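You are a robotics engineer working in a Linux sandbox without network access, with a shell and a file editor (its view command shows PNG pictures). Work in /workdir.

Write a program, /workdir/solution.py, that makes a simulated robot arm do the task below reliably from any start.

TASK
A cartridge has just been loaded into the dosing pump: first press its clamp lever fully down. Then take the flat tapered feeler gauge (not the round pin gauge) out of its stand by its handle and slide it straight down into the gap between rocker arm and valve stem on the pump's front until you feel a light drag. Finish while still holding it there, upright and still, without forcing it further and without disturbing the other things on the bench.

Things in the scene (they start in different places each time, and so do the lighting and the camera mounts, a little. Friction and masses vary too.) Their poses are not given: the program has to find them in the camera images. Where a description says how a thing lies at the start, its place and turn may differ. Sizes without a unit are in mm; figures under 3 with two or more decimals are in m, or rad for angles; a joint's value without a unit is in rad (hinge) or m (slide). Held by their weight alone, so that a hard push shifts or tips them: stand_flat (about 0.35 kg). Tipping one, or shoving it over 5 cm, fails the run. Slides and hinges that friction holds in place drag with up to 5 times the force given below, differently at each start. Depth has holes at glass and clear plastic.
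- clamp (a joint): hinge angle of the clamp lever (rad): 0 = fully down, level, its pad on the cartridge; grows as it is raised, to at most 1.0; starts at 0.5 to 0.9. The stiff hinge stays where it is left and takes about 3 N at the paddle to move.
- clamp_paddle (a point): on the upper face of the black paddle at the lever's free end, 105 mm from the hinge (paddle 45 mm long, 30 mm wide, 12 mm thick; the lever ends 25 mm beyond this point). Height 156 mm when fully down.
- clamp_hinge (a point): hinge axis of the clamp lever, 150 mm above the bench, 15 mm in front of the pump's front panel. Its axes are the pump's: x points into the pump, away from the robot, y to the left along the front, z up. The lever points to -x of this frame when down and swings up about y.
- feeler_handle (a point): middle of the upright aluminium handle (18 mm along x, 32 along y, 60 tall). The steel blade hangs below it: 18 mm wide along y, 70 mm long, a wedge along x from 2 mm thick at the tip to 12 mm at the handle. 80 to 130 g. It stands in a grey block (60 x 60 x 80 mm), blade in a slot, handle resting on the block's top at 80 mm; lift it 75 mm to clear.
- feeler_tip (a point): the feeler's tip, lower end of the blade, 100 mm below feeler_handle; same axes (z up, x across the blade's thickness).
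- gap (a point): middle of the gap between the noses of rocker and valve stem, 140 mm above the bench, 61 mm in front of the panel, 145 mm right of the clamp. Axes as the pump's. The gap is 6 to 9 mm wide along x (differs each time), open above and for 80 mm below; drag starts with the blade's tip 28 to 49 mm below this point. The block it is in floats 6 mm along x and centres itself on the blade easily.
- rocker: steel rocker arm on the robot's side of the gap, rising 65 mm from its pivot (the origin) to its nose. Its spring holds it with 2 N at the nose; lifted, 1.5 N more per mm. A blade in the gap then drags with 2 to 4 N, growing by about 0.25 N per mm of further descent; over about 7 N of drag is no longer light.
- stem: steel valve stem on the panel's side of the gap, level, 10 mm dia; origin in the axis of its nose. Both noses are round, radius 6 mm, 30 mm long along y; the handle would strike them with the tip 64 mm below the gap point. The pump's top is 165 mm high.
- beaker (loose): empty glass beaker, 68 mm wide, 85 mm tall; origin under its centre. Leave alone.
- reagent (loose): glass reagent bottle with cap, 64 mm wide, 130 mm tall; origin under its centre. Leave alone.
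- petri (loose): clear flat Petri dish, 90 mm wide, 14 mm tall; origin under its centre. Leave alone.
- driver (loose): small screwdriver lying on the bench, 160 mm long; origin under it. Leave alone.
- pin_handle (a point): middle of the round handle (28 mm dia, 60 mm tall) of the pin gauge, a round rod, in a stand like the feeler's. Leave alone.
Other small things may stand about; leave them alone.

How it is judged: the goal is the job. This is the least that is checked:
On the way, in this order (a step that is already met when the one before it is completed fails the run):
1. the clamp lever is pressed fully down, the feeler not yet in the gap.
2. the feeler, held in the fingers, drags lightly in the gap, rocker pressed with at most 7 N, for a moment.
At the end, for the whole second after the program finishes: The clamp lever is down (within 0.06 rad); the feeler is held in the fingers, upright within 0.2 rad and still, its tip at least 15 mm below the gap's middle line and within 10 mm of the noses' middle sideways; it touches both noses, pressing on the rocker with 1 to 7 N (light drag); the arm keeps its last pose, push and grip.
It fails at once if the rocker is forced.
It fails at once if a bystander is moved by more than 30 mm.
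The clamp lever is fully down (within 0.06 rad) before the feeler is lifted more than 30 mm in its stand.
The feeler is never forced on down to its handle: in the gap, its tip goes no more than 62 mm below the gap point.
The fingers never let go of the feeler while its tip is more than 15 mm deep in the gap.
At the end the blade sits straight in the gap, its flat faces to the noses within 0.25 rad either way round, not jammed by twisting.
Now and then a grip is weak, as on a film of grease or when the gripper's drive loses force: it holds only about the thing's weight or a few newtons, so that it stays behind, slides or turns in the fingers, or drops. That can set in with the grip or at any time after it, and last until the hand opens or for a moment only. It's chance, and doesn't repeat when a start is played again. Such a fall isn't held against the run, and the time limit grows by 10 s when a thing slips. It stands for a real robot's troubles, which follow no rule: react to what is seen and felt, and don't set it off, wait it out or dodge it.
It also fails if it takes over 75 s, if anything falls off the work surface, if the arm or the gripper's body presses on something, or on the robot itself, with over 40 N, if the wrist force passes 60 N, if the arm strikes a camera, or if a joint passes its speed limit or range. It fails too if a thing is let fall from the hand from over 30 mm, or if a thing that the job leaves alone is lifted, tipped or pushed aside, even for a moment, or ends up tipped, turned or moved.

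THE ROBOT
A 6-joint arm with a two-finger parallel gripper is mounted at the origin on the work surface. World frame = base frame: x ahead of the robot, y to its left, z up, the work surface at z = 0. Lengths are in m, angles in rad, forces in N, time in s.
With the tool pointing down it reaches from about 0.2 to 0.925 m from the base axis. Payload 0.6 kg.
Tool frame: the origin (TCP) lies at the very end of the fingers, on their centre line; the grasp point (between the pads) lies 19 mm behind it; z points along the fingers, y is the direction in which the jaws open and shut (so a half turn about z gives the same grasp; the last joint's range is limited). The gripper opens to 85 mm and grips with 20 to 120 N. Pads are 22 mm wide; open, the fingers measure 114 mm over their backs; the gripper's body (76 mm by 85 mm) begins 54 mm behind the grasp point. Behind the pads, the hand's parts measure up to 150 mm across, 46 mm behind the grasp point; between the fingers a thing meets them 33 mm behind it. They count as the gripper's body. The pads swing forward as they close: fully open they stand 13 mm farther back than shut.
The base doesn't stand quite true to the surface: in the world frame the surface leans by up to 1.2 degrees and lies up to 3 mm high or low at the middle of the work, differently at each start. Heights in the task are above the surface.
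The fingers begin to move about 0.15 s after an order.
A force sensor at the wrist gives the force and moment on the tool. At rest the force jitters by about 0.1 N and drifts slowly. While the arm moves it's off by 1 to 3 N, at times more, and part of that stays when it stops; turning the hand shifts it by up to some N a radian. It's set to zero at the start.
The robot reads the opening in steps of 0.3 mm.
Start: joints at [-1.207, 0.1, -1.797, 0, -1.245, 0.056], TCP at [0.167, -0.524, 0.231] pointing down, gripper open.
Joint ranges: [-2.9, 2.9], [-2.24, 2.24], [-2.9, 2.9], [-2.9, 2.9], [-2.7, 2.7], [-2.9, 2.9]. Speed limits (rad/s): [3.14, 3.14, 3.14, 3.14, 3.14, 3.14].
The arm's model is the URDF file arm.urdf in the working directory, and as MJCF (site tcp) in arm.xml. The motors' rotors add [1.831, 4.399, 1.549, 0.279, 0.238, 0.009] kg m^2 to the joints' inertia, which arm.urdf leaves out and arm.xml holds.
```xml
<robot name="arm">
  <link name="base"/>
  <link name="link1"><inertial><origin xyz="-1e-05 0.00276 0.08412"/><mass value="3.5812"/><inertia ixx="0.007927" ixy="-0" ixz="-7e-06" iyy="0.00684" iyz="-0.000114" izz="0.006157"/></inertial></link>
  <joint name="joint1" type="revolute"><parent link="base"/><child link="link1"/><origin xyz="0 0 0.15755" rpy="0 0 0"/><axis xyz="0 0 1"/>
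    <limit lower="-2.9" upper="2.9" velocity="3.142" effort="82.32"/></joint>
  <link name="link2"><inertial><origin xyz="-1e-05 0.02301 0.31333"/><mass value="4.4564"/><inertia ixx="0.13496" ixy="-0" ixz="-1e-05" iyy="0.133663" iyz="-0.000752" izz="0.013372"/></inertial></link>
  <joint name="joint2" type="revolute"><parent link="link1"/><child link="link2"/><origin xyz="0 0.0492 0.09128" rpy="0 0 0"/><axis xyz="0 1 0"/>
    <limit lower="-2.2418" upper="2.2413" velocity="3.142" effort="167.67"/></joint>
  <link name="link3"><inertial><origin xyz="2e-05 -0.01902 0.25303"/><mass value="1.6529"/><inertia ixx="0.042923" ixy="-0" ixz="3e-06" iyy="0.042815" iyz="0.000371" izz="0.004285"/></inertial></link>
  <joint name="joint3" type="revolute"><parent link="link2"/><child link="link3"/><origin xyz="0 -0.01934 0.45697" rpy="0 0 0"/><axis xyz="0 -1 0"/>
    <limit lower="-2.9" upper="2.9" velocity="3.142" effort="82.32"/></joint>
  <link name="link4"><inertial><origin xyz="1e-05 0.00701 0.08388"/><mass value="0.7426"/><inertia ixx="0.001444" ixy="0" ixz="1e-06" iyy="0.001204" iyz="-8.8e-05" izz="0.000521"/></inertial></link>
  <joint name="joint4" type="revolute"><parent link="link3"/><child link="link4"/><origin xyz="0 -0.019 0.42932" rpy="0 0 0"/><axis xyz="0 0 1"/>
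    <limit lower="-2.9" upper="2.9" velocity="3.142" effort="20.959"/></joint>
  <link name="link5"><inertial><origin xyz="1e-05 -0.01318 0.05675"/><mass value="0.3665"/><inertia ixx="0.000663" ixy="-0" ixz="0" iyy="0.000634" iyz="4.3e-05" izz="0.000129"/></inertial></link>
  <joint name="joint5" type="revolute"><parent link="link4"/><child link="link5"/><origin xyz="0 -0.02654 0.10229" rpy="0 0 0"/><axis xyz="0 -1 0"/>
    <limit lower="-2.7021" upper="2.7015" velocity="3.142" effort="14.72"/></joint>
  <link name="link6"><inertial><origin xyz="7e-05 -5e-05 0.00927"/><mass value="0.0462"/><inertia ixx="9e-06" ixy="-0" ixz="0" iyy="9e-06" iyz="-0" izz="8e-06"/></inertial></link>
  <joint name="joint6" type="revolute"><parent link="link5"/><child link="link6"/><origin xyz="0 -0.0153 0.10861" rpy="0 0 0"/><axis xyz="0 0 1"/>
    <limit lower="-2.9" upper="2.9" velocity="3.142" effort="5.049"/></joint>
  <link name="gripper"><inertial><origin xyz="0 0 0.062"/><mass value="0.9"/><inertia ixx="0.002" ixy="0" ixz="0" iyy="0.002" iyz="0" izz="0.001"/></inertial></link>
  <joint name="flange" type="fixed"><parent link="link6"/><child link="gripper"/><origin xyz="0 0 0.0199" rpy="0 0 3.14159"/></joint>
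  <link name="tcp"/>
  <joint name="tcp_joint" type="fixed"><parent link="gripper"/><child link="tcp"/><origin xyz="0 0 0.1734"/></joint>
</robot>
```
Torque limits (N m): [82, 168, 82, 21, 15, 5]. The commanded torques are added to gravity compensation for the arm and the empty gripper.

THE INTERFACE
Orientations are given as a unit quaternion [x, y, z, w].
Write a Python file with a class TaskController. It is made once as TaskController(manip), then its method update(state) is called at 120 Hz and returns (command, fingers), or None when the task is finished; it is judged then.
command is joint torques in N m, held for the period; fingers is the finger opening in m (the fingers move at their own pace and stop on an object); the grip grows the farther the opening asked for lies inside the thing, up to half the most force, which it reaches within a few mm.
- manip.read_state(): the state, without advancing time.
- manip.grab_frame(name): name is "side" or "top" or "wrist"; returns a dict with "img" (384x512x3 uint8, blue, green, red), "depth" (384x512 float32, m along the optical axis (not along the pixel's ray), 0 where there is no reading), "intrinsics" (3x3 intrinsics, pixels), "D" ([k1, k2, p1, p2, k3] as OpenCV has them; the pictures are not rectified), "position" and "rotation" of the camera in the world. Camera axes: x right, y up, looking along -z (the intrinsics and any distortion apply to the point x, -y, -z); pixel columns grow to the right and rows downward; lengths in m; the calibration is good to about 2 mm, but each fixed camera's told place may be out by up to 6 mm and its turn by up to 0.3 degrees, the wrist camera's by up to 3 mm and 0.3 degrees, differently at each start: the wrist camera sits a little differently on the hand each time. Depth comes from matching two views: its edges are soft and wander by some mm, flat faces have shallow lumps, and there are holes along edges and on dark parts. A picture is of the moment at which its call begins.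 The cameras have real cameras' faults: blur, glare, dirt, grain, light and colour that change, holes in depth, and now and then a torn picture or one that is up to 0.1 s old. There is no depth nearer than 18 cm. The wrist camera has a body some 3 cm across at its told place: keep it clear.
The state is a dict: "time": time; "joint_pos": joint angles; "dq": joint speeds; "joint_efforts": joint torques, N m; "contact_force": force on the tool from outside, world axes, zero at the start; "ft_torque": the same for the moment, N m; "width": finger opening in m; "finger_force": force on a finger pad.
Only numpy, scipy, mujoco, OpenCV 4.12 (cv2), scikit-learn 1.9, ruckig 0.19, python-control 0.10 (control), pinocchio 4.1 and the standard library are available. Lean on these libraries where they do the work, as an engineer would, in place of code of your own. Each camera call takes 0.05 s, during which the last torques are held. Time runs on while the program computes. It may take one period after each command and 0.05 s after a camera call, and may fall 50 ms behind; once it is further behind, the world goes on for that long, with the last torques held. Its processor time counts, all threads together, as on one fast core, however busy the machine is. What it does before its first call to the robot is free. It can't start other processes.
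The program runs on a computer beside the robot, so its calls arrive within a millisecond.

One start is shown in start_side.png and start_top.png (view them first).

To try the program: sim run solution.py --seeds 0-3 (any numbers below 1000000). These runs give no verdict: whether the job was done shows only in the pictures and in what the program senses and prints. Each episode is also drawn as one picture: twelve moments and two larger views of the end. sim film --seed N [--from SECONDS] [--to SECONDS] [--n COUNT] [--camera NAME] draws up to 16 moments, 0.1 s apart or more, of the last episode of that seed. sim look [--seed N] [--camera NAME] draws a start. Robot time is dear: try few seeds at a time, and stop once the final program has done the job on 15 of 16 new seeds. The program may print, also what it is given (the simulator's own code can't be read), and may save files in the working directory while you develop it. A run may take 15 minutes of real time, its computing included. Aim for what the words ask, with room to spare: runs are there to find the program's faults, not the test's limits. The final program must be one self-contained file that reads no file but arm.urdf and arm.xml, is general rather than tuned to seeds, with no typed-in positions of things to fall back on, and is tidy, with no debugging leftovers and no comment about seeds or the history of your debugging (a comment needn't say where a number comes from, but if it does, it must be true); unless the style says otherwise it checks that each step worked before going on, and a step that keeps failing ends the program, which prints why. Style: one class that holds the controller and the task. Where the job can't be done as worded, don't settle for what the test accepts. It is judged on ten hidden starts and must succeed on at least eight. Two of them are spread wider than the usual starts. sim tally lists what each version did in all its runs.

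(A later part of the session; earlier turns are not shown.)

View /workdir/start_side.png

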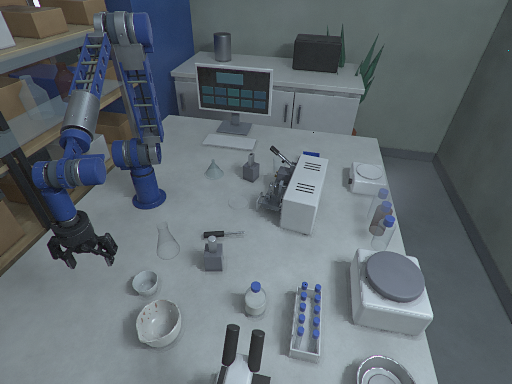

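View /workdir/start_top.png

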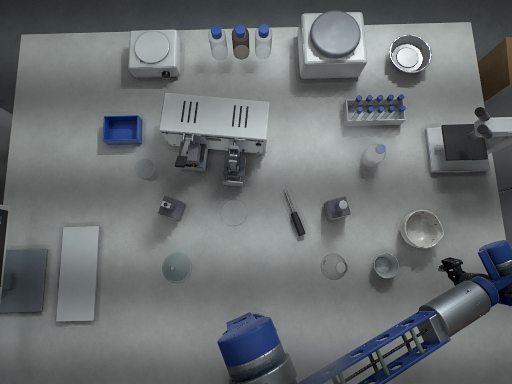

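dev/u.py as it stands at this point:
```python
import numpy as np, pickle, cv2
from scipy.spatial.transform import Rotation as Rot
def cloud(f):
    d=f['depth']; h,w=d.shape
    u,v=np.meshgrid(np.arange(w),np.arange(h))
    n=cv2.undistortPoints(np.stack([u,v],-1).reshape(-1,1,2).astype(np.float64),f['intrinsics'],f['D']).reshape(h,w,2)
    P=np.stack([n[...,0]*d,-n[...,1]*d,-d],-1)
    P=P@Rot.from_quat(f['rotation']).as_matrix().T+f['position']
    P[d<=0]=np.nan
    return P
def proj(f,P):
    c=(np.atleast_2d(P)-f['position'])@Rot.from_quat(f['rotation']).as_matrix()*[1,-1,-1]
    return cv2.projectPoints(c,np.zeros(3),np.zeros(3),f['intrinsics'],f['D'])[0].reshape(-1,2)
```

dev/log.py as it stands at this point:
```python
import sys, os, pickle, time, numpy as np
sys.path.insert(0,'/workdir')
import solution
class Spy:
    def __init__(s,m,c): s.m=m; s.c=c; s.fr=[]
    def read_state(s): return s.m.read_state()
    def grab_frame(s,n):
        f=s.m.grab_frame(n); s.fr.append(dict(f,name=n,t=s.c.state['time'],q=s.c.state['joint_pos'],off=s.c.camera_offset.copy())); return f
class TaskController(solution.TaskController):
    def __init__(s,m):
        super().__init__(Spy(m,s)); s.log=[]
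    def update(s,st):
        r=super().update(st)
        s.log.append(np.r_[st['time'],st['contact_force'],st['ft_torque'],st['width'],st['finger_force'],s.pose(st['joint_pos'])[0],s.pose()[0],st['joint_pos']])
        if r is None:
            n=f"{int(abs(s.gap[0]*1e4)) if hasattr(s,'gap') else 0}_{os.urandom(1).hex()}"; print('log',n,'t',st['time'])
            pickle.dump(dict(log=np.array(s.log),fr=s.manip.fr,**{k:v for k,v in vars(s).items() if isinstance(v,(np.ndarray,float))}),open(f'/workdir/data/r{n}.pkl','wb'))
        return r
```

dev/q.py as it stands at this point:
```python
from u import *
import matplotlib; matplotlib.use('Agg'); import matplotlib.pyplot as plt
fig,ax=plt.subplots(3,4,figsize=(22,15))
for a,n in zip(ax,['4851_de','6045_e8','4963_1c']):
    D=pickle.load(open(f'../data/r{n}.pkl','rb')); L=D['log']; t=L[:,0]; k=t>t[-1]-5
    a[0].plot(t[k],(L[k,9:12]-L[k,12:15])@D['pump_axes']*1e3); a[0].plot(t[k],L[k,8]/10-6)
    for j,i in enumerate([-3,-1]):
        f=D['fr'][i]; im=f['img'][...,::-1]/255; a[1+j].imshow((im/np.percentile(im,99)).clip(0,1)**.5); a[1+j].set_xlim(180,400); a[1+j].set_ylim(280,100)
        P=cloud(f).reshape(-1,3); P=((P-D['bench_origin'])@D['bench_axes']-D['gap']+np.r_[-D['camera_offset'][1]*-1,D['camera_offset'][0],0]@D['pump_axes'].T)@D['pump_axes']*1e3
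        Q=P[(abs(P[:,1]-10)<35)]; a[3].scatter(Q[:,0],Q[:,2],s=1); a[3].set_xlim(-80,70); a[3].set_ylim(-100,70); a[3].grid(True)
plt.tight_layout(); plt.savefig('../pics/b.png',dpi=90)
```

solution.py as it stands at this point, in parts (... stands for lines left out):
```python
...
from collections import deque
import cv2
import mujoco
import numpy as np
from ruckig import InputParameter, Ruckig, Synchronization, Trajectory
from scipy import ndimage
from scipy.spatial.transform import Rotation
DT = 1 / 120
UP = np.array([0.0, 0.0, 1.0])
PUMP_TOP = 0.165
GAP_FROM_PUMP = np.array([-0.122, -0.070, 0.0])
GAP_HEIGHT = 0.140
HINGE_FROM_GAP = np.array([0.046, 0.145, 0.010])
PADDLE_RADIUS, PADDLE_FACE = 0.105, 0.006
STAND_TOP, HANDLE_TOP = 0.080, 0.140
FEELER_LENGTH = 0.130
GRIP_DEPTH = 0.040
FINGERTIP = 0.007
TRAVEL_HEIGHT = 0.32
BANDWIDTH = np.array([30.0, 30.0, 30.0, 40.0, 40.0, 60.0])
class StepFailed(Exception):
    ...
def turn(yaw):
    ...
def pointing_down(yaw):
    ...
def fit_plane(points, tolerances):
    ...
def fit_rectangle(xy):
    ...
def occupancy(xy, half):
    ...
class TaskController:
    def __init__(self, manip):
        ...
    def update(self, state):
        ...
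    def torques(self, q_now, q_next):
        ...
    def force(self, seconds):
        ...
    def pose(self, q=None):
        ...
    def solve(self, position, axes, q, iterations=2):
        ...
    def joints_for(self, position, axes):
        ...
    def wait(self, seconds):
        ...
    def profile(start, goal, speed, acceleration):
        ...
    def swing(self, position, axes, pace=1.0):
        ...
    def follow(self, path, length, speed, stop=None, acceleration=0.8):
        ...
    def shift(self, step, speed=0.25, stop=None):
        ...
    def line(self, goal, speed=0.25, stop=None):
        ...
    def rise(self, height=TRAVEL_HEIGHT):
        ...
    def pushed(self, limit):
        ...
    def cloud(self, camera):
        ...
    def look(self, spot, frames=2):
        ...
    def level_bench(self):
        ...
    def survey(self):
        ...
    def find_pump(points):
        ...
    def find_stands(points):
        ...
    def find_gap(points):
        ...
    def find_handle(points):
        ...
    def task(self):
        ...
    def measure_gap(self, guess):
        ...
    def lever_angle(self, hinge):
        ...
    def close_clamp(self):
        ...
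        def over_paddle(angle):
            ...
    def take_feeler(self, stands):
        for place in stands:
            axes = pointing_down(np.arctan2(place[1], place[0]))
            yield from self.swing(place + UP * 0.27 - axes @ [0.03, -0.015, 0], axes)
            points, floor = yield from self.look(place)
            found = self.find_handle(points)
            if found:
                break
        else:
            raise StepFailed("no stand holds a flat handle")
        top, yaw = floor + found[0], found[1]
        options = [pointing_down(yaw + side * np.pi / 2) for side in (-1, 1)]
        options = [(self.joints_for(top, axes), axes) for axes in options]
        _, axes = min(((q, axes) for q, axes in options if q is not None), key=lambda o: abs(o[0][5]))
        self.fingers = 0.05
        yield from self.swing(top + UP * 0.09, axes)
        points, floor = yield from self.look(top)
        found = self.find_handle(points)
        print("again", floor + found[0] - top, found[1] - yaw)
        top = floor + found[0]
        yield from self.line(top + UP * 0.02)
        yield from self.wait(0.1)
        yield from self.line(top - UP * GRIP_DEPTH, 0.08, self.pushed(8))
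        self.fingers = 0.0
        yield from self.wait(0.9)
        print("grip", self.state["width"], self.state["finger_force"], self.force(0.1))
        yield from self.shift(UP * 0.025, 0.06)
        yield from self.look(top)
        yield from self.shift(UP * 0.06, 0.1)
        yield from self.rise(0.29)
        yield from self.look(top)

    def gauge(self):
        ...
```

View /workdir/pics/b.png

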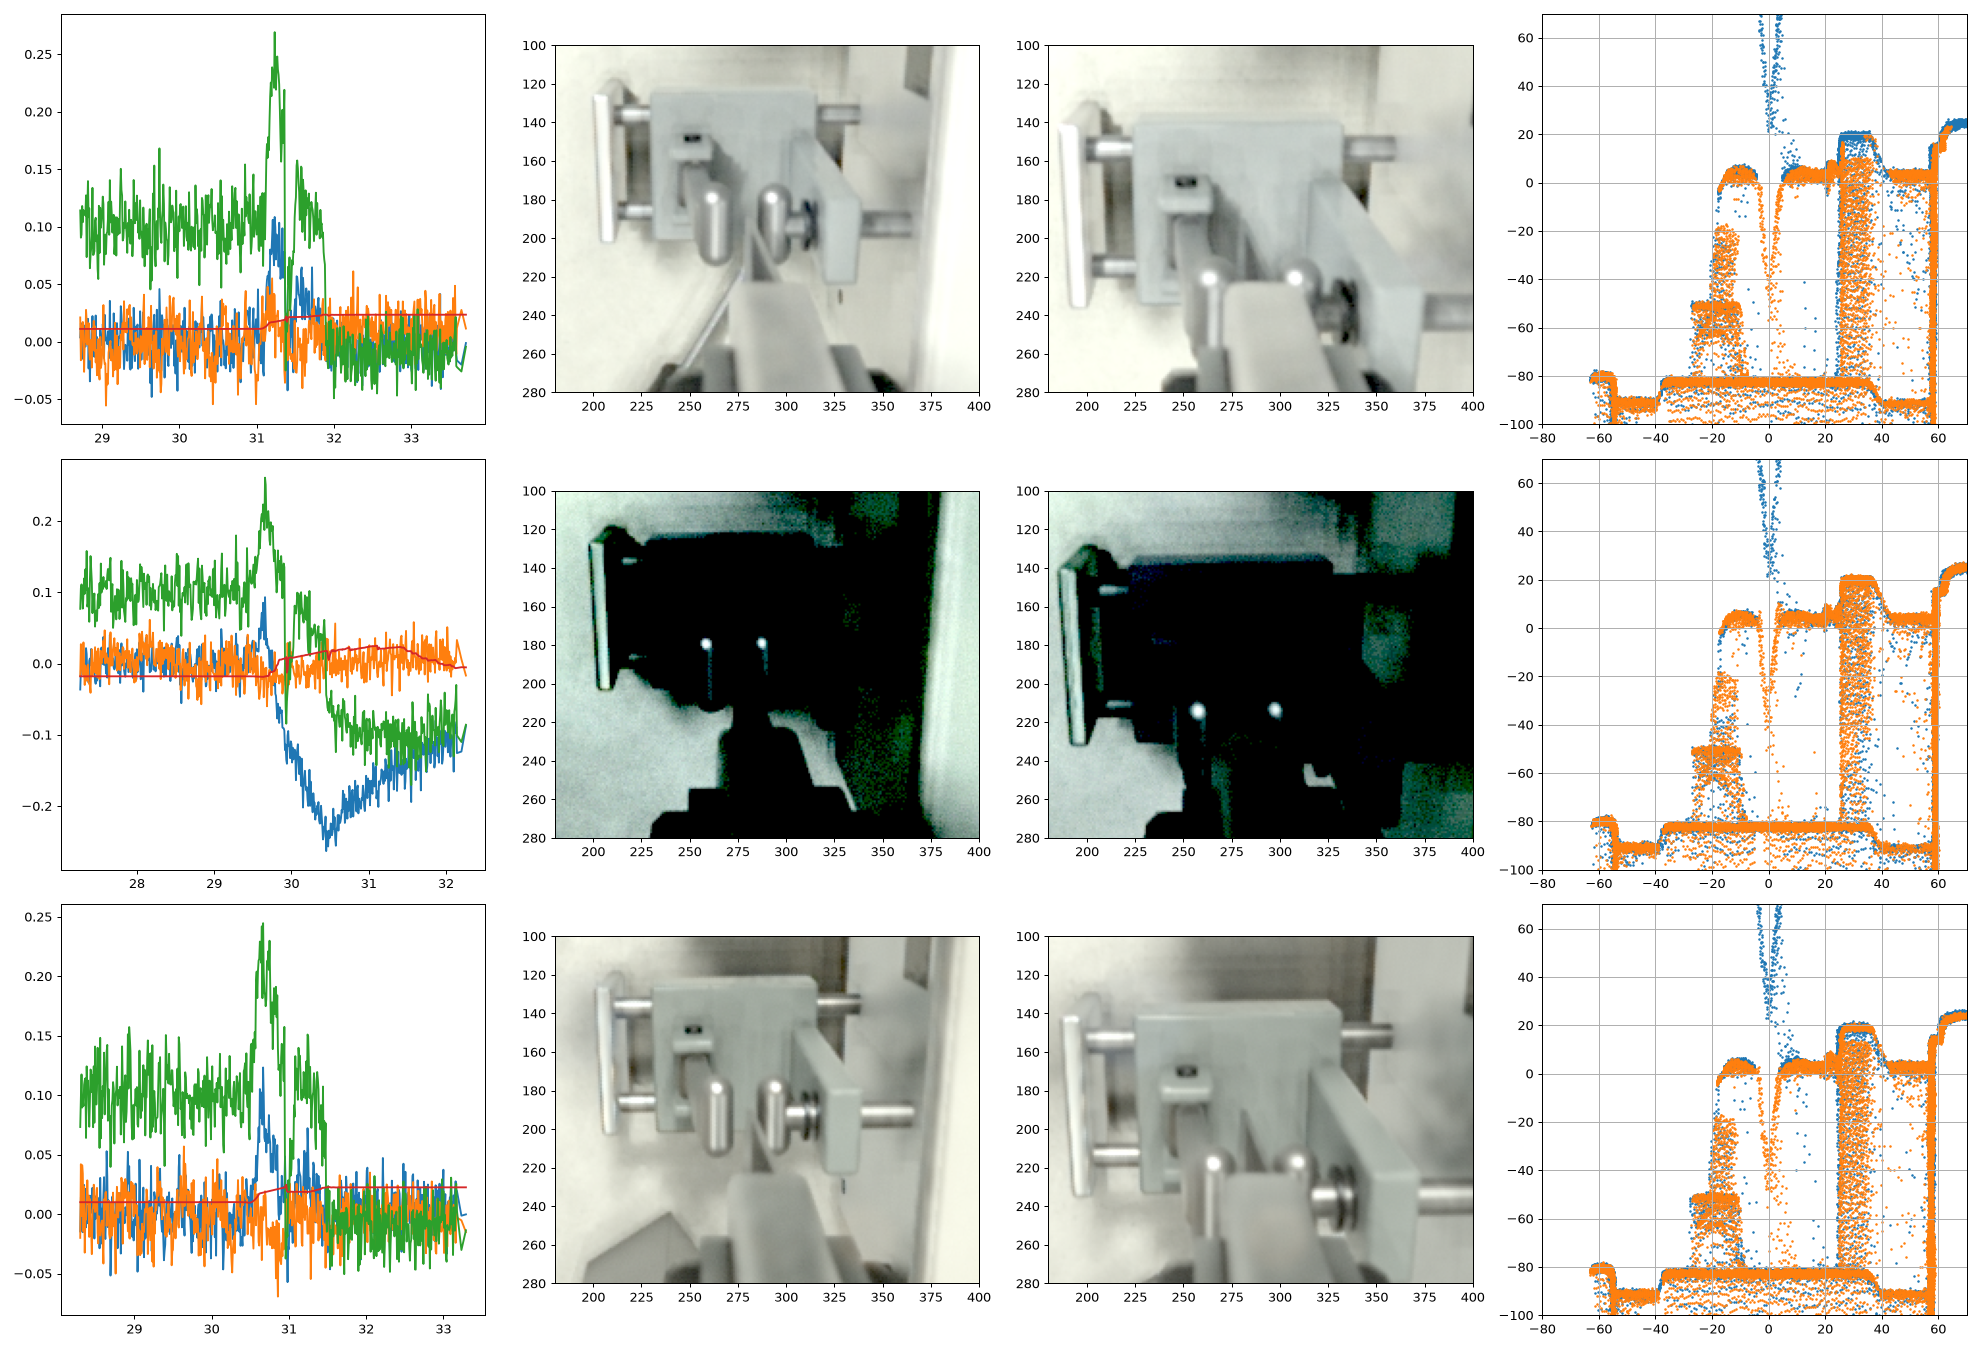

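```bash
cd /workdir/dev; cat >> u.py <<'E'
import mujoco
_m=mujoco.MjModel.from_xml_path('/workdir/arm.xml'); _d=mujoco.MjData(_m)
def fk(q):
    _d.qpos[:]=q; mujoco.mj_kinematics(_m,_d); return _d.site_xpos[0].copy(),_d.site_xmat[0].reshape(3,3).copy()
E
cat > q2.py <<'E'
from u import *
import matplotlib; matplotlib.use('Agg'); import matplotlib.pyplot as plt
fig,ax=plt.subplots(2,6,figsize=(22,14))
for a,n in zip(ax.T.reshape(3,4),['4851_de','6045_e8','4963_1c']):
    D=pickle.load(open(f'../data/r{n}.pkl','rb'))
    for j,i in enumerate([-7,-5]):
        f=D['fr'][i]; p,R=fk(f['q']); P=((cloud(f).reshape(-1,3)-p)@R+f['off'])*1e3
        Q=P[(abs(P[:,1])<15)&(abs(P[:,0])<60)&(P[:,2]<140)]
        a[2*j].scatter(Q[:,0],Q[:,2],s=3); a[2*j+1].scatter(Q[:,1],Q[:,2],s=3)
        for b in a[2*j:2*j+2]: b.set_xlim(-30,30); b.set_ylim(130,0); b.grid(True)
plt.tight_layout(); plt.savefig('../pics/b.png',dpi=80)
E
python3 q2.py
```

View /workdir/pics/b.png

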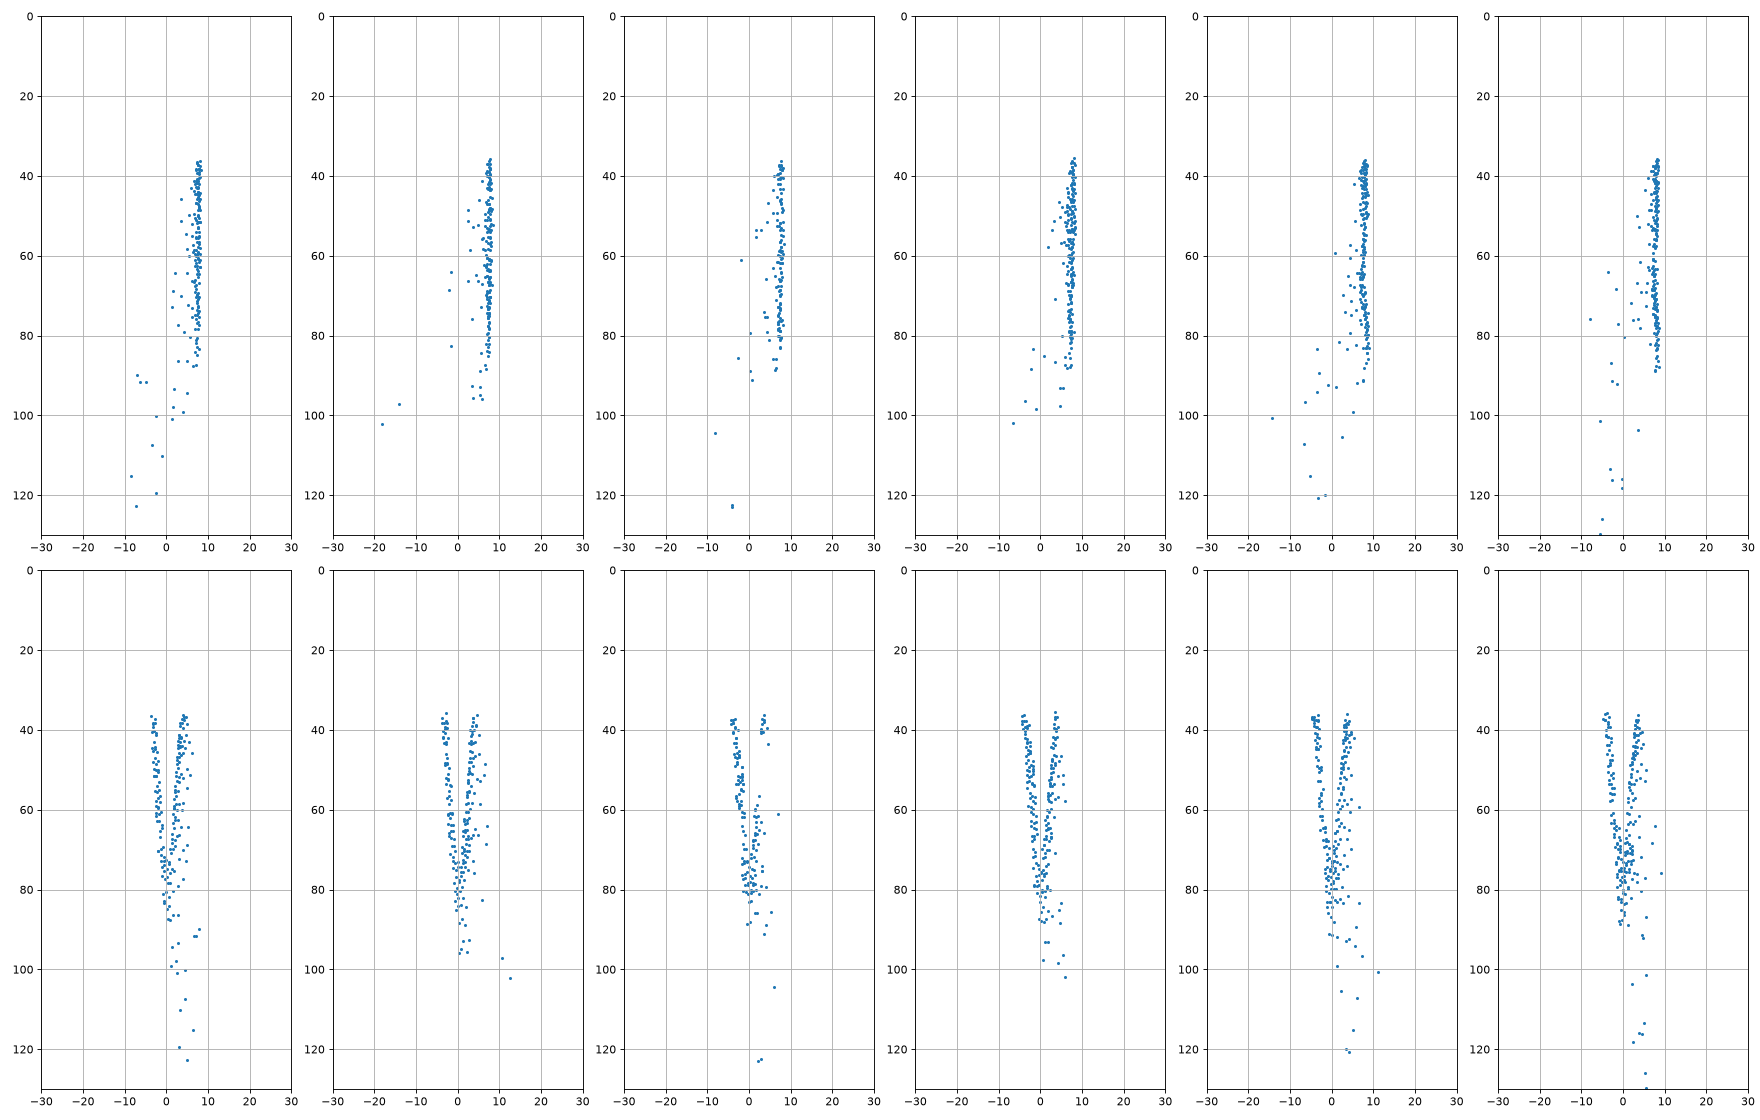

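```bash
cd /workdir; python3 - <<'E'
s=open('solution.py').read()
i=s.index('        yield from self.shift(UP * 0.025, 0.06)')
s=s[:i]+'''        yield from self.shift(UP * 0.09, 0.12)
        print("hold", (yield from self.see_blade()), self.state["width"], self.state["finger_force"])
        yield from self.rise(0.29)

    def see_blade(self):
        yield from self.wait(0.15)
        position, axes = self.pose()
        seen = []
        for _ in range(2):
            points = self.cloud("wrist")[100:].reshape(-1, 3)
            points = points[points[:, 2] > position[2] - 0.10]
            local = (points - position) @ axes
            seen.append(local[(np.abs(local[:, 1]) < 0.007) & (np.abs(local[:, 0]) < 0.06)])
            yield
        local = np.concatenate(seen)
        if len(local) < 40:
            return None
        a, b = np.polyfit(local[:, 2], local[:, 0], 1)
        for tol in (0.004, 0.002, 0.0015):
            near = np.abs(local[:, 0] - a * local[:, 2] - b) < tol
            a, b = np.polyfit(local[near, 2], local[near, 0], 1)
        return near.sum(), round(a, 3), round(b, 4), np.percentile(local[near, 2], 98).round(4)

    def gauge(self):
        above = self.gap + UP * (FEELER_LENGTH - GRIP_DEPTH + 0.02)
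        options = [pointing_down(self.pump_yaw + side * np.pi / 2) for side in (-1, 1)]
        axes = min(options, key=lambda axes: abs(self.joints_for(above, axes)[5] - self.q_ref[5]))
        yield from self.swing(above + UP * 0.03, axes, 0.6)
        print("hold", (yield from self.see_blade()), self.state["width"], self.state["finger_force"])
        yield from self.line(above)
        yield from self.wait(0.4)
        zero = self.force(0.25)
        across = self.pump_axes[:, 0]
        position = self.pose()[0]
        depth, goal, speed = -0.02, 0.057, 0.0
        onset = None
        while depth < goal:
            drag = (self.force(0.15) - zero)[2]
            side = (self.force(0.05) - zero) @ across
            if onset is None and drag > 0.8:
                onset = depth
                goal = min(goal, depth + 0.004)
            speed += np.clip((0.025 if depth < 0.018 else 0.008) - speed, -0.1 * DT, 0.1 * DT)
            depth += speed * DT
            position = position - UP * speed * DT + across * 0.001 * (side - np.clip(side, -0.4, 0.4)) * DT
            self.q_ref = self.solve(position, axes, self.q_ref)
            yield
        print("onset", onset, (position - above) @ across)
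        yield from self.wait(1.5)
        print("drag", (self.force(0.25) - zero) @ self.pump_axes, self.state["width"], self.state["finger_force"])
        yield from self.look(self.gap)
'''
open('solution.py','w').write(s)
E
sim run dev/log.py --seeds 1-8 | grep -v -e "^ *lever" -e again
```

```text
seed 1: ran (31.32 s)
  peaks (forces smoothed over 0.04 s; joint_speed as a share of its limit): {'wrist_N': 19.07, 'joint_speed': 0.69}
  printed:
    gap (array([ 0.00525884, -0.00978577,  0.14      ]), np.float64(0.007928165788449045))
    gap (array([-0.00025192, -0.01328747,  0.14      ]), np.float64(0.008044932406928043))
    gap [ 0.60454228 -0.02252214  0.14019277] camera [0.00175085 0.00275538 0.        ]
    press True 19.283579559535905 [ 0.00211001  0.0004922  -0.00092206]
    handle [0.0173 0.0297] -0.3141528737723629 1814
    handle [0.017  0.0299] -0.3063395586082338 1862
    grip 0.017807999999999997 24.741843044757843 [-0.39796709  2.66441119  0.81370125]
    hold (np.int64(321), np.float64(-0.003), np.float64(0.0077), np.float64(0.0854)) 0.017807999999999997 24.606866240501404
    hold (np.int64(366), np.float64(-0.006), np.float64(0.0076), np.float64(0.0873)) 0.017807999999999997 24.594284892082214
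    onset 0.03719583333333323 -1.0949052743702381e-16
    drag [-0.75880334 -0.28285375  0.28409537] 0.017807999999999997 24.59952861070633
    log 6045_d3 t 30.025
seed 2: ran (33.77 s)
  peaks (forces smoothed over 0.04 s; joint_speed as a share of its limit): {'wrist_N': 13.79, 'joint_speed': 0.69}
  printed:
    gap (array([-0.00374402, -0.00375874,  0.14      ]), np.float64(0.008637552700293085))
    gap (array([-0.0035595 , -0.00769018,  0.14      ]), np.float64(0.008757770718918624))
    gap [ 0.4963631  -0.17924339  0.1396421 ] camera [ 1.96571988e-03 -9.22604477e-05  0.00000000e+00]
    press True 15.062285009771637 [ 0.00250395 -0.00057913 -0.00119259]
    handle [0.0169 0.0295] 0.05949863898697694 1875
    handle [0.0167 0.0296] 0.05995607019371185 2311
    grip 0.017807999999999997 4.084176421165466 [-0.76373908  0.66612481 -0.31511797]
    hold (np.int64(396), np.float64(0.39), np.float64(-0.0169), np.float64(0.0853)) 0.0 0.0
    hold None 0.0 0.0
    onset None -4.6145710134168e-07
    drag [-0.09669961 -0.0980833  -0.18403137] 0.0 0.0
    log 4963_b8 t 32.475
seed 3: ran (31.72 s)
  peaks (forces smoothed over 0.04 s; joint_speed as a share of its limit): {'wrist_N': 21.27, 'joint_speed': 0.7}
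  printed:
    gap (array([-0.00053233,  0.00247923,  0.14      ]), np.float64(0.00805389029774369))
    gap (array([-0.00208814,  0.00267088,  0.14      ]), np.float64(0.007310767409962981))
    gap [ 0.62799885 -0.0131212   0.13601789] camera [-9.58250590e-05  7.77903738e-04  0.00000000e+00]
    press True 21.535534422435077 [ 2.01252950e-03  9.48452058e-05 -2.13405891e-03]
    handle [0.0158 0.0298] -0.25145740117998994 1746
    handle [0.0165 0.029 ] -0.26116475651138327 2246
    grip 0.01749 60.30302345752716 [ 0.95317382 -0.44132394  2.41143367]
    hold (np.int64(338), np.float64(0.003), np.float64(0.0073), np.float64(0.0854)) 0.01749 59.82663452625275
    hold (np.int64(335), np.float64(-0.002), np.float64(0.0074), np.float64(0.0871)) 0.01749 59.718167781829834
    onset 0.03819583333333322 -0.0001749212514792212
    drag [-1.37777339 -0.11720955  1.37978025] 0.01749 59.833431243896484
    log 6279_25 t 30.425
seed 4: ran (31.03 s)
  peaks (forces smoothed over 0.04 s; joint_speed as a share of its limit): {'wrist_N': 19.11, 'joint_speed': 0.69}
  printed:
    gap (array([0.00590659, 0.00052204, 0.14      ]), np.float64(0.007811475138510294))
    gap (array([0.00440651, 0.000832  , 0.14      ]), np.float64(0.007210575444578157))
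    gap [0.53706023 0.05358731 0.14345645] camera [-0.00015498  0.00075004  0.        ]
    press True 19.292535079559023 [ 0.00212027 -0.00030341  0.00207913]
    handle [0.017  0.0298] -0.2666845573447363 2082
    handle [0.0167 0.0296] -0.2566000984029877 2344
    grip 0.01749 60.85151195526123 [2.59971528 0.95898594 3.22375191]
    hold (np.int64(369), np.float64(-0.002), np.float64(0.0077), np.float64(0.087)) 0.01749 60.427565574645996
    hold (np.int64(328), np.float64(-0.011), np.float64(0.0081), np.float64(0.0873)) 0.01749 60.34343361854553
    onset 0.0366624999999999 -0.0003151716364667307
    drag [-0.34018169 -0.82884663  0.76750825] 0.01749 60.271053314208984
    log 5370_b6 t 29.7333
seed 5: ran (31.03 s)
  peaks (forces smoothed over 0.04 s; joint_speed as a share of its limit): {'wrist_N': 17.8, 'joint_speed': 0.7}
  printed:
    gap (array([ 0.0005547 , -0.00297805,  0.14      ]), np.float64(0.0072732249966062906))
    gap (array([0.00082346, 0.00069968, 0.14      ]), np.float64(0.007278897608793706))
    gap [0.57677992 0.07727909 0.137253  ] camera [-0.00183887 -0.00013438  0.        ]
    press True 17.864829791016767 [ 0.00215864 -0.00011725  0.00172828]
    handle [0.0169 0.0299] 0.29198735073012005 1915
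    handle [0.0168 0.0298] 0.29168534826250503 2094
    grip 0.01749 60.51637530326843 [ 0.77737643 -1.46159596  3.30054757]
    hold (np.int64(352), np.float64(0.003), np.float64(0.0077), np.float64(0.083)) 0.01749 60.069369077682495
    hold (np.int64(296), np.float64(-0.003), np.float64(0.0078), np.float64(0.0861)) 0.01749 59.86630439758301
    onset 0.03692916666666656 -0.00040983429941133365
    drag [-0.20314357  0.0172912   0.87210738] 0.01749 60.03431439399719
    log 5767_1f t 29.7333
seed 6: ran (32.52 s)
  peaks (forces smoothed over 0.04 s; joint_speed as a share of its limit): {'wrist_N': 16.95, 'joint_speed': 0.69}
  printed:
    gap (array([7.73820907e-03, 1.03924571e-04, 1.40000000e-01]), np.float64(0.008575814873751066))
    gap (array([ 0.0076734, -0.0011158,  0.14     ]), np.float64(0.008077278669769962))
    gap [ 0.52828054 -0.00429636  0.14078215] camera [ 6.09862825e-04  3.24069474e-05 -0.00000000e+00]
    press True 17.36151296591468 [ 0.00238699  0.00017451 -0.00155943]
    handle [0.0165 0.03  ] 0.17866110784992162 2030
    handle [0.0169 0.0298] 0.18531451649078012 2308
    grip 0.01749 60.51528811454773 [ 0.91663419 -0.01943232  2.85090232]
    hold (np.int64(408), np.float64(-0.003), np.float64(0.0078), np.float64(0.0858)) 0.01749 60.08222222328186
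    hold (np.int64(372), np.float64(-0.013), np.float64(0.0083), np.float64(0.088)) 0.01749 59.9224054813385
    onset 0.042062499999999864 -3.2266510222300524e-06
    drag [-0.15891671  0.06522352  0.85759365] 0.01749 59.95199918746948
    log 5282_db t 31.2167
seed 7: ran (32.97 s)
  peaks (forces smoothed over 0.04 s; joint_speed as a share of its limit): {'wrist_N': 14.55, 'joint_speed': 0.7}
  printed:
    gap (array([0.00562257, 0.00032069, 0.14      ]), np.float64(0.008655670618086803))
    gap (array([ 2.95501267e-03, -1.23188971e-04,  1.40000000e-01]), np.float64(0.008615569068600375))
    gap [ 0.5998194  -0.01351749  0.14219087] camera [0.00022194 0.00133378 0.        ]
    press True 15.0 [ 0.00261996 -0.00020648 -0.00231635]
    handle [0.0155 0.0292] -0.21243556646565853 1824
    handle [0.0165 0.0288] -0.21038759558738818 2198
    grip 0.01749 60.45226335525513 [ 0.6867126  -0.72469743  1.9593453 ]
    hold (np.int64(347), np.float64(0.009), np.float64(0.0072), np.float64(0.0843)) 0.01749 60.22027373313904
    hold (np.int64(354), np.float64(0.004), np.float64(0.0073), np.float64(0.0864)) 0.01749 60.176013708114624
    onset 0.047062499999999834 3.712654476141844e-19
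    drag [-0.08248939 -0.03219016  1.43279011] 0.01749 60.18290877342224
    log 5998_c6 t 31.675
seed 8: ran (32.51 s)
  peaks (forces smoothed over 0.04 s; joint_speed as a share of its limit): {'wrist_N': 14.92, 'joint_speed': 0.69}
  printed:
    gap (array([-0.00125566,  0.00586855,  0.14      ]), np.float64(0.008051096700817217))
    gap (array([-0.00386165,  0.00367423,  0.14      ]), np.float64(0.007937346175999907))
    gap [0.58697078 0.04104865 0.1355461 ] camera [0.00109716 0.00130299 0.        ]
    press True 15.0 [ 0.0026597   0.00041097 -0.00068443]
    handle [0.0161 0.0304] -0.14243451037098076 1873
    handle [0.0166 0.0297] -0.11671623056603053 2174
    grip 0.01749 60.46241283416748 [0.06893374 0.2754188  2.03826277]
    hold (np.int64(364), np.float64(0.008), np.float64(0.0078), np.float64(0.0863)) 0.01749 60.150099992752075
    hold (np.int64(366), np.float64(0.001), np.float64(0.0079), np.float64(0.088)) 0.01749 59.992502331733704
    onset 0.03572916666666657 -1.1003034752629894e-16
    drag [-0.10745517 -0.01020349  1.11215345] 0.01749 60.14215350151062
    log 5869_71 t 31.2083
seed 1 drawn, picture: /workdir/pics/film_19_1.png
seed 2 drawn, picture: /workdir/pics/film_19_2.png
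seed 3 drawn, picture: /workdir/pics/film_19_3.png
seed 4 drawn, picture: /workdir/pics/film_19_4.png
seed 5 drawn, picture: /workdir/pics/film_19_5.png
seed 6 drawn, picture: /workdir/pics/film_19_6.png
seed 7 drawn, picture: /workdir/pics/film_19_7.png
seed 8 drawn, picture: /workdir/pics/film_19_8.png
8 run
```

```bash
cd /workdir/dev; cat > p2.py <<'E'
from u import *
import sys
import matplotlib; matplotlib.use('Agg'); import matplotlib.pyplot as plt
names=sys.argv[1:]
fig,ax=plt.subplots((len(names)+1)//2,4,figsize=(22,2*len(names)+2),squeeze=False)
for a,n in zip(ax.reshape(-1,2),names):
    D=pickle.load(open(f'../data/r{n}.pkl','rb')); L=D['log']; t=L[:,0]
    F=L[:,1:4]@D['pump_axes']; k=t>t[-1]-7
    a[0].plot(t[k],F[k]-F[k][:60].mean(0),lw=.7); a[0].plot(t[k],(D['gap'][2]+.09-L[k,11])*50,'k'); a[0].set_title(n)
    k=t>15; a[1].plot(t[k],L[k,8]); a[1].plot(t[k],L[k,7]*1e3); a[1].plot(t[k],L[k,11]*200); a[1].plot(t[k],F[k,2]*5,lw=.5)
for a in ax.flat:a.grid()
plt.tight_layout(); plt.savefig('../pics/b.png',dpi=88)
E
python3 p2.py 6045_d3 4963_b8 6279_25 5370_b6 5767_1f 5282_db 5998_c6 5869_71
```

View /workdir/pics/b.png

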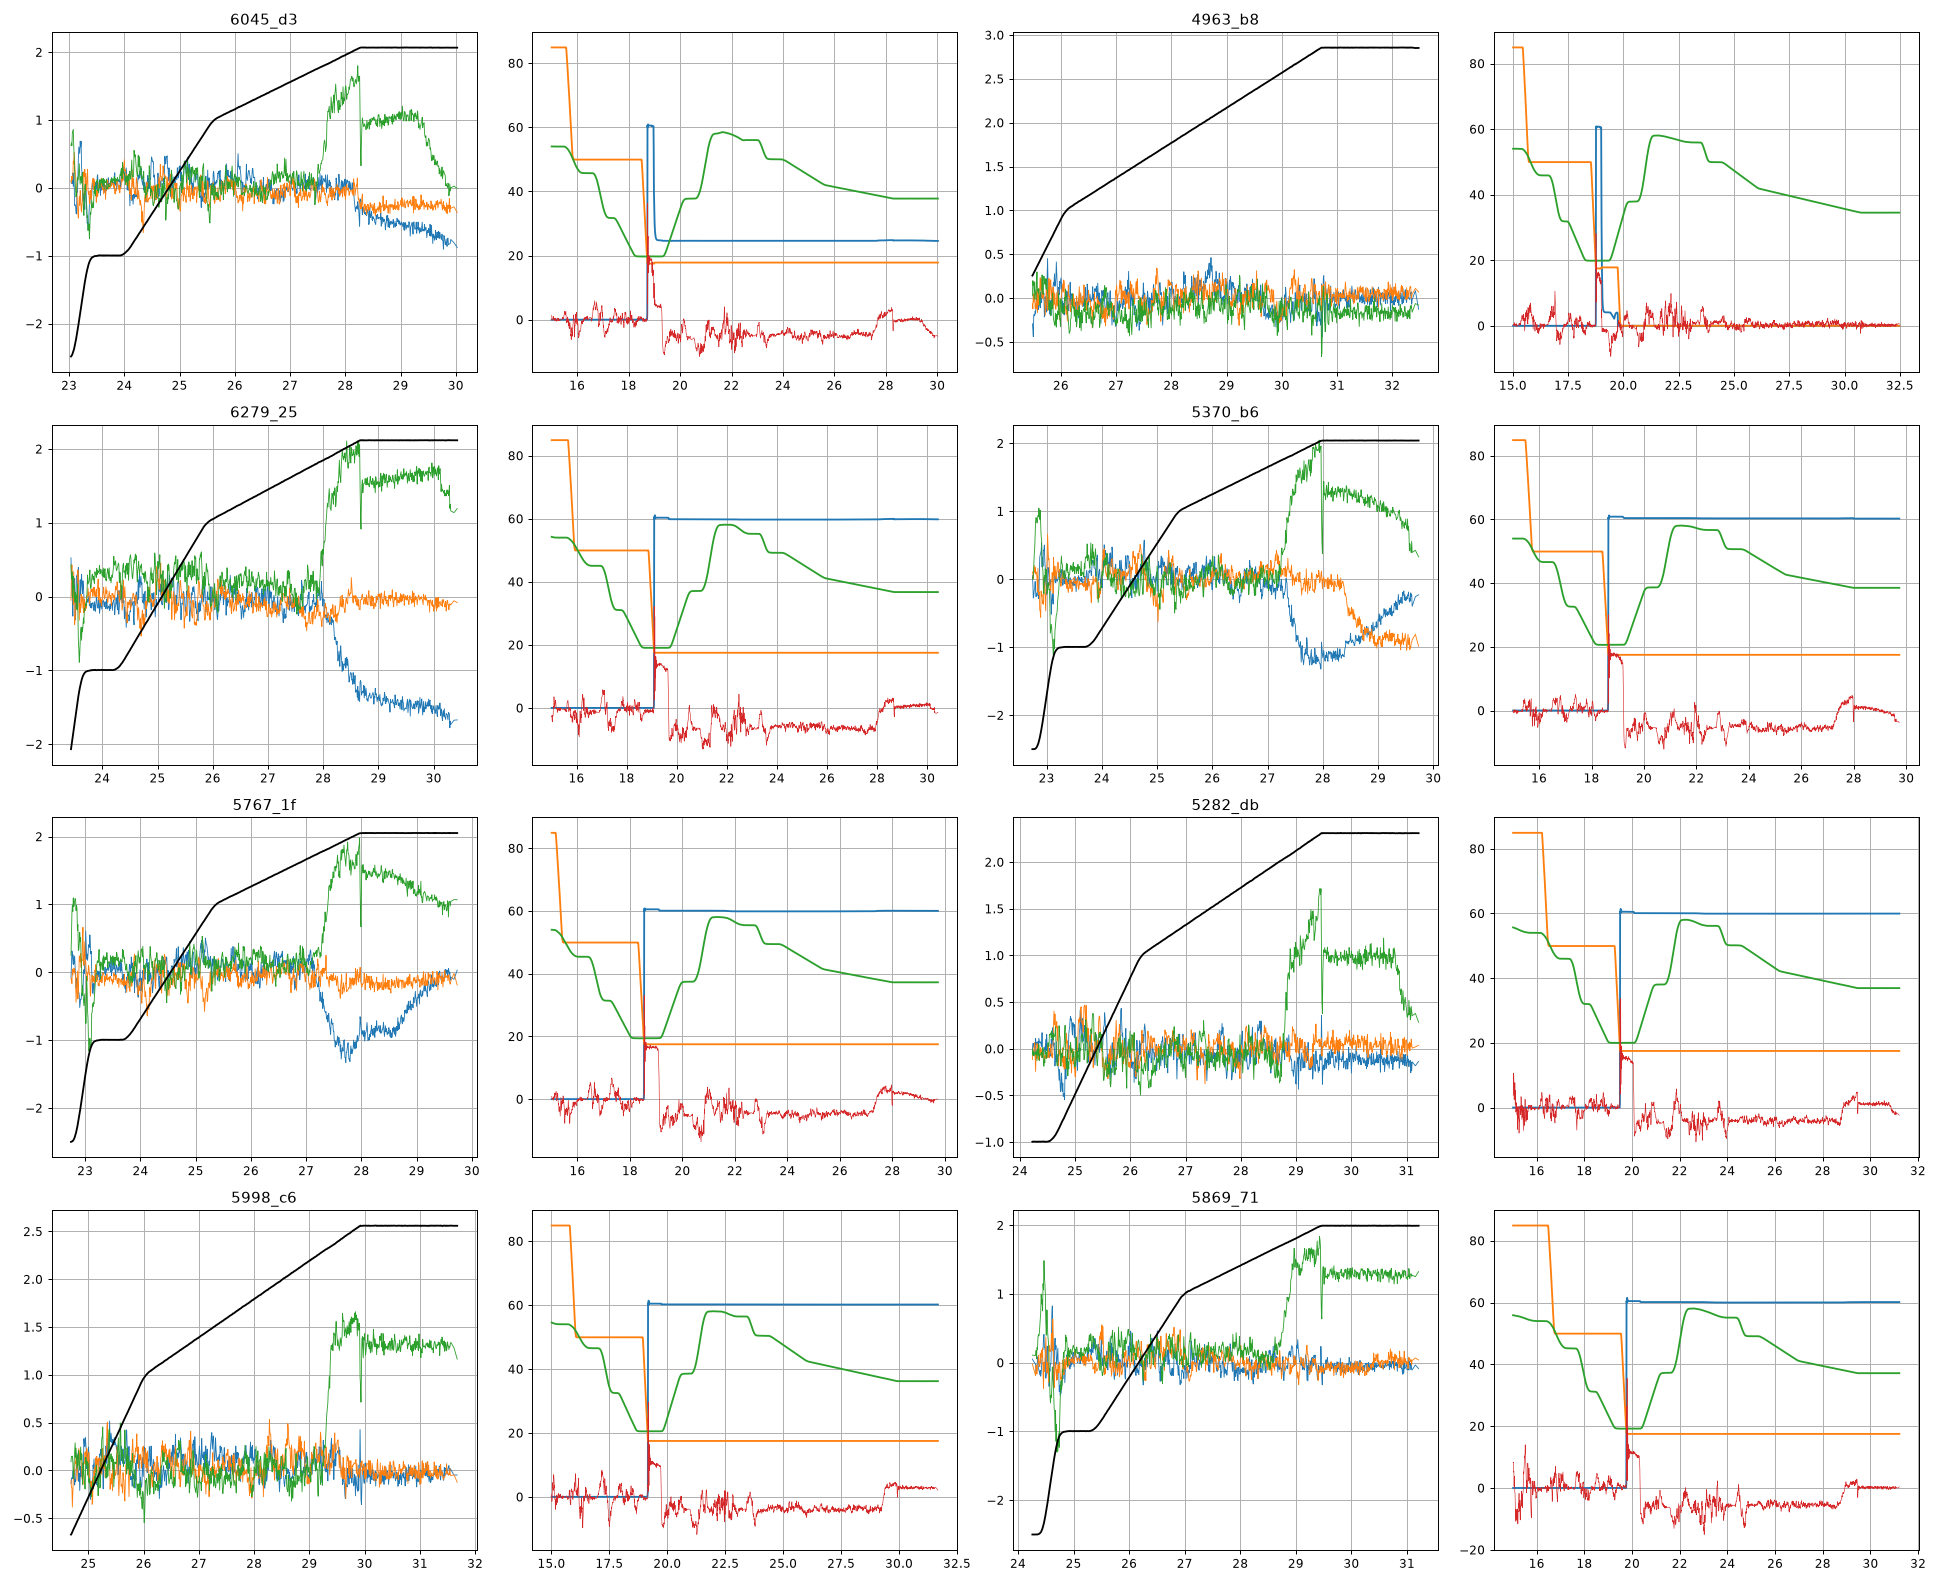

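```bash
cd /workdir; cat > dev/drop.py <<'E'
import sys, os, numpy as np
sys.path.insert(0,'/workdir'); sys.path.insert(0,'/workdir/dev')
import log, solution as S
class TaskController(log.TaskController):
    def measure_gap(s,guess):
        s.gap=guess+S.UP*.14; yield
    def close_clamp(s): yield
    def gauge(s):
        p=s.pose()[0]; a=np.random.default_rng().uniform(.25,.85)
        start=p.copy(); goal=np.r_[s.gap[:2],p[2]]
        for _ in s.line(goal,.3):
            if np.linalg.norm(s.pose()[0]-start)>a*np.linalg.norm(goal-start)-.03 and s.fingers==0: s.fingers=.085; spot=s.pose()[0]*[1,1,0]
            yield
        for side in(-1,1):
            yield from s.swing(spot+S.UP*.32,S.pointing_down(side*np.pi/2)); yield from s.look(spot,1)
E
sim run dev/drop.py --seeds 10-13 | grep -e seed -e log
```

```text
seed 10: ran (14.28 s)
    log 6269_d3 t 12.9833
seed 11: ran (18.05 s)
    log 5101_14 t 16.75
seed 12: ran (14.02 s)
    log 5756_86 t 12.7167
seed 13: ran (16.13 s)
    log 5482_98 t 14.8333
seed 10 drawn, picture: /workdir/pics/film_23_10.png
seed 11 drawn, picture: /workdir/pics/film_23_11.png
seed 12 drawn, picture: /workdir/pics/film_23_12.png
seed 13 drawn, picture: /workdir/pics/film_23_13.png
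```

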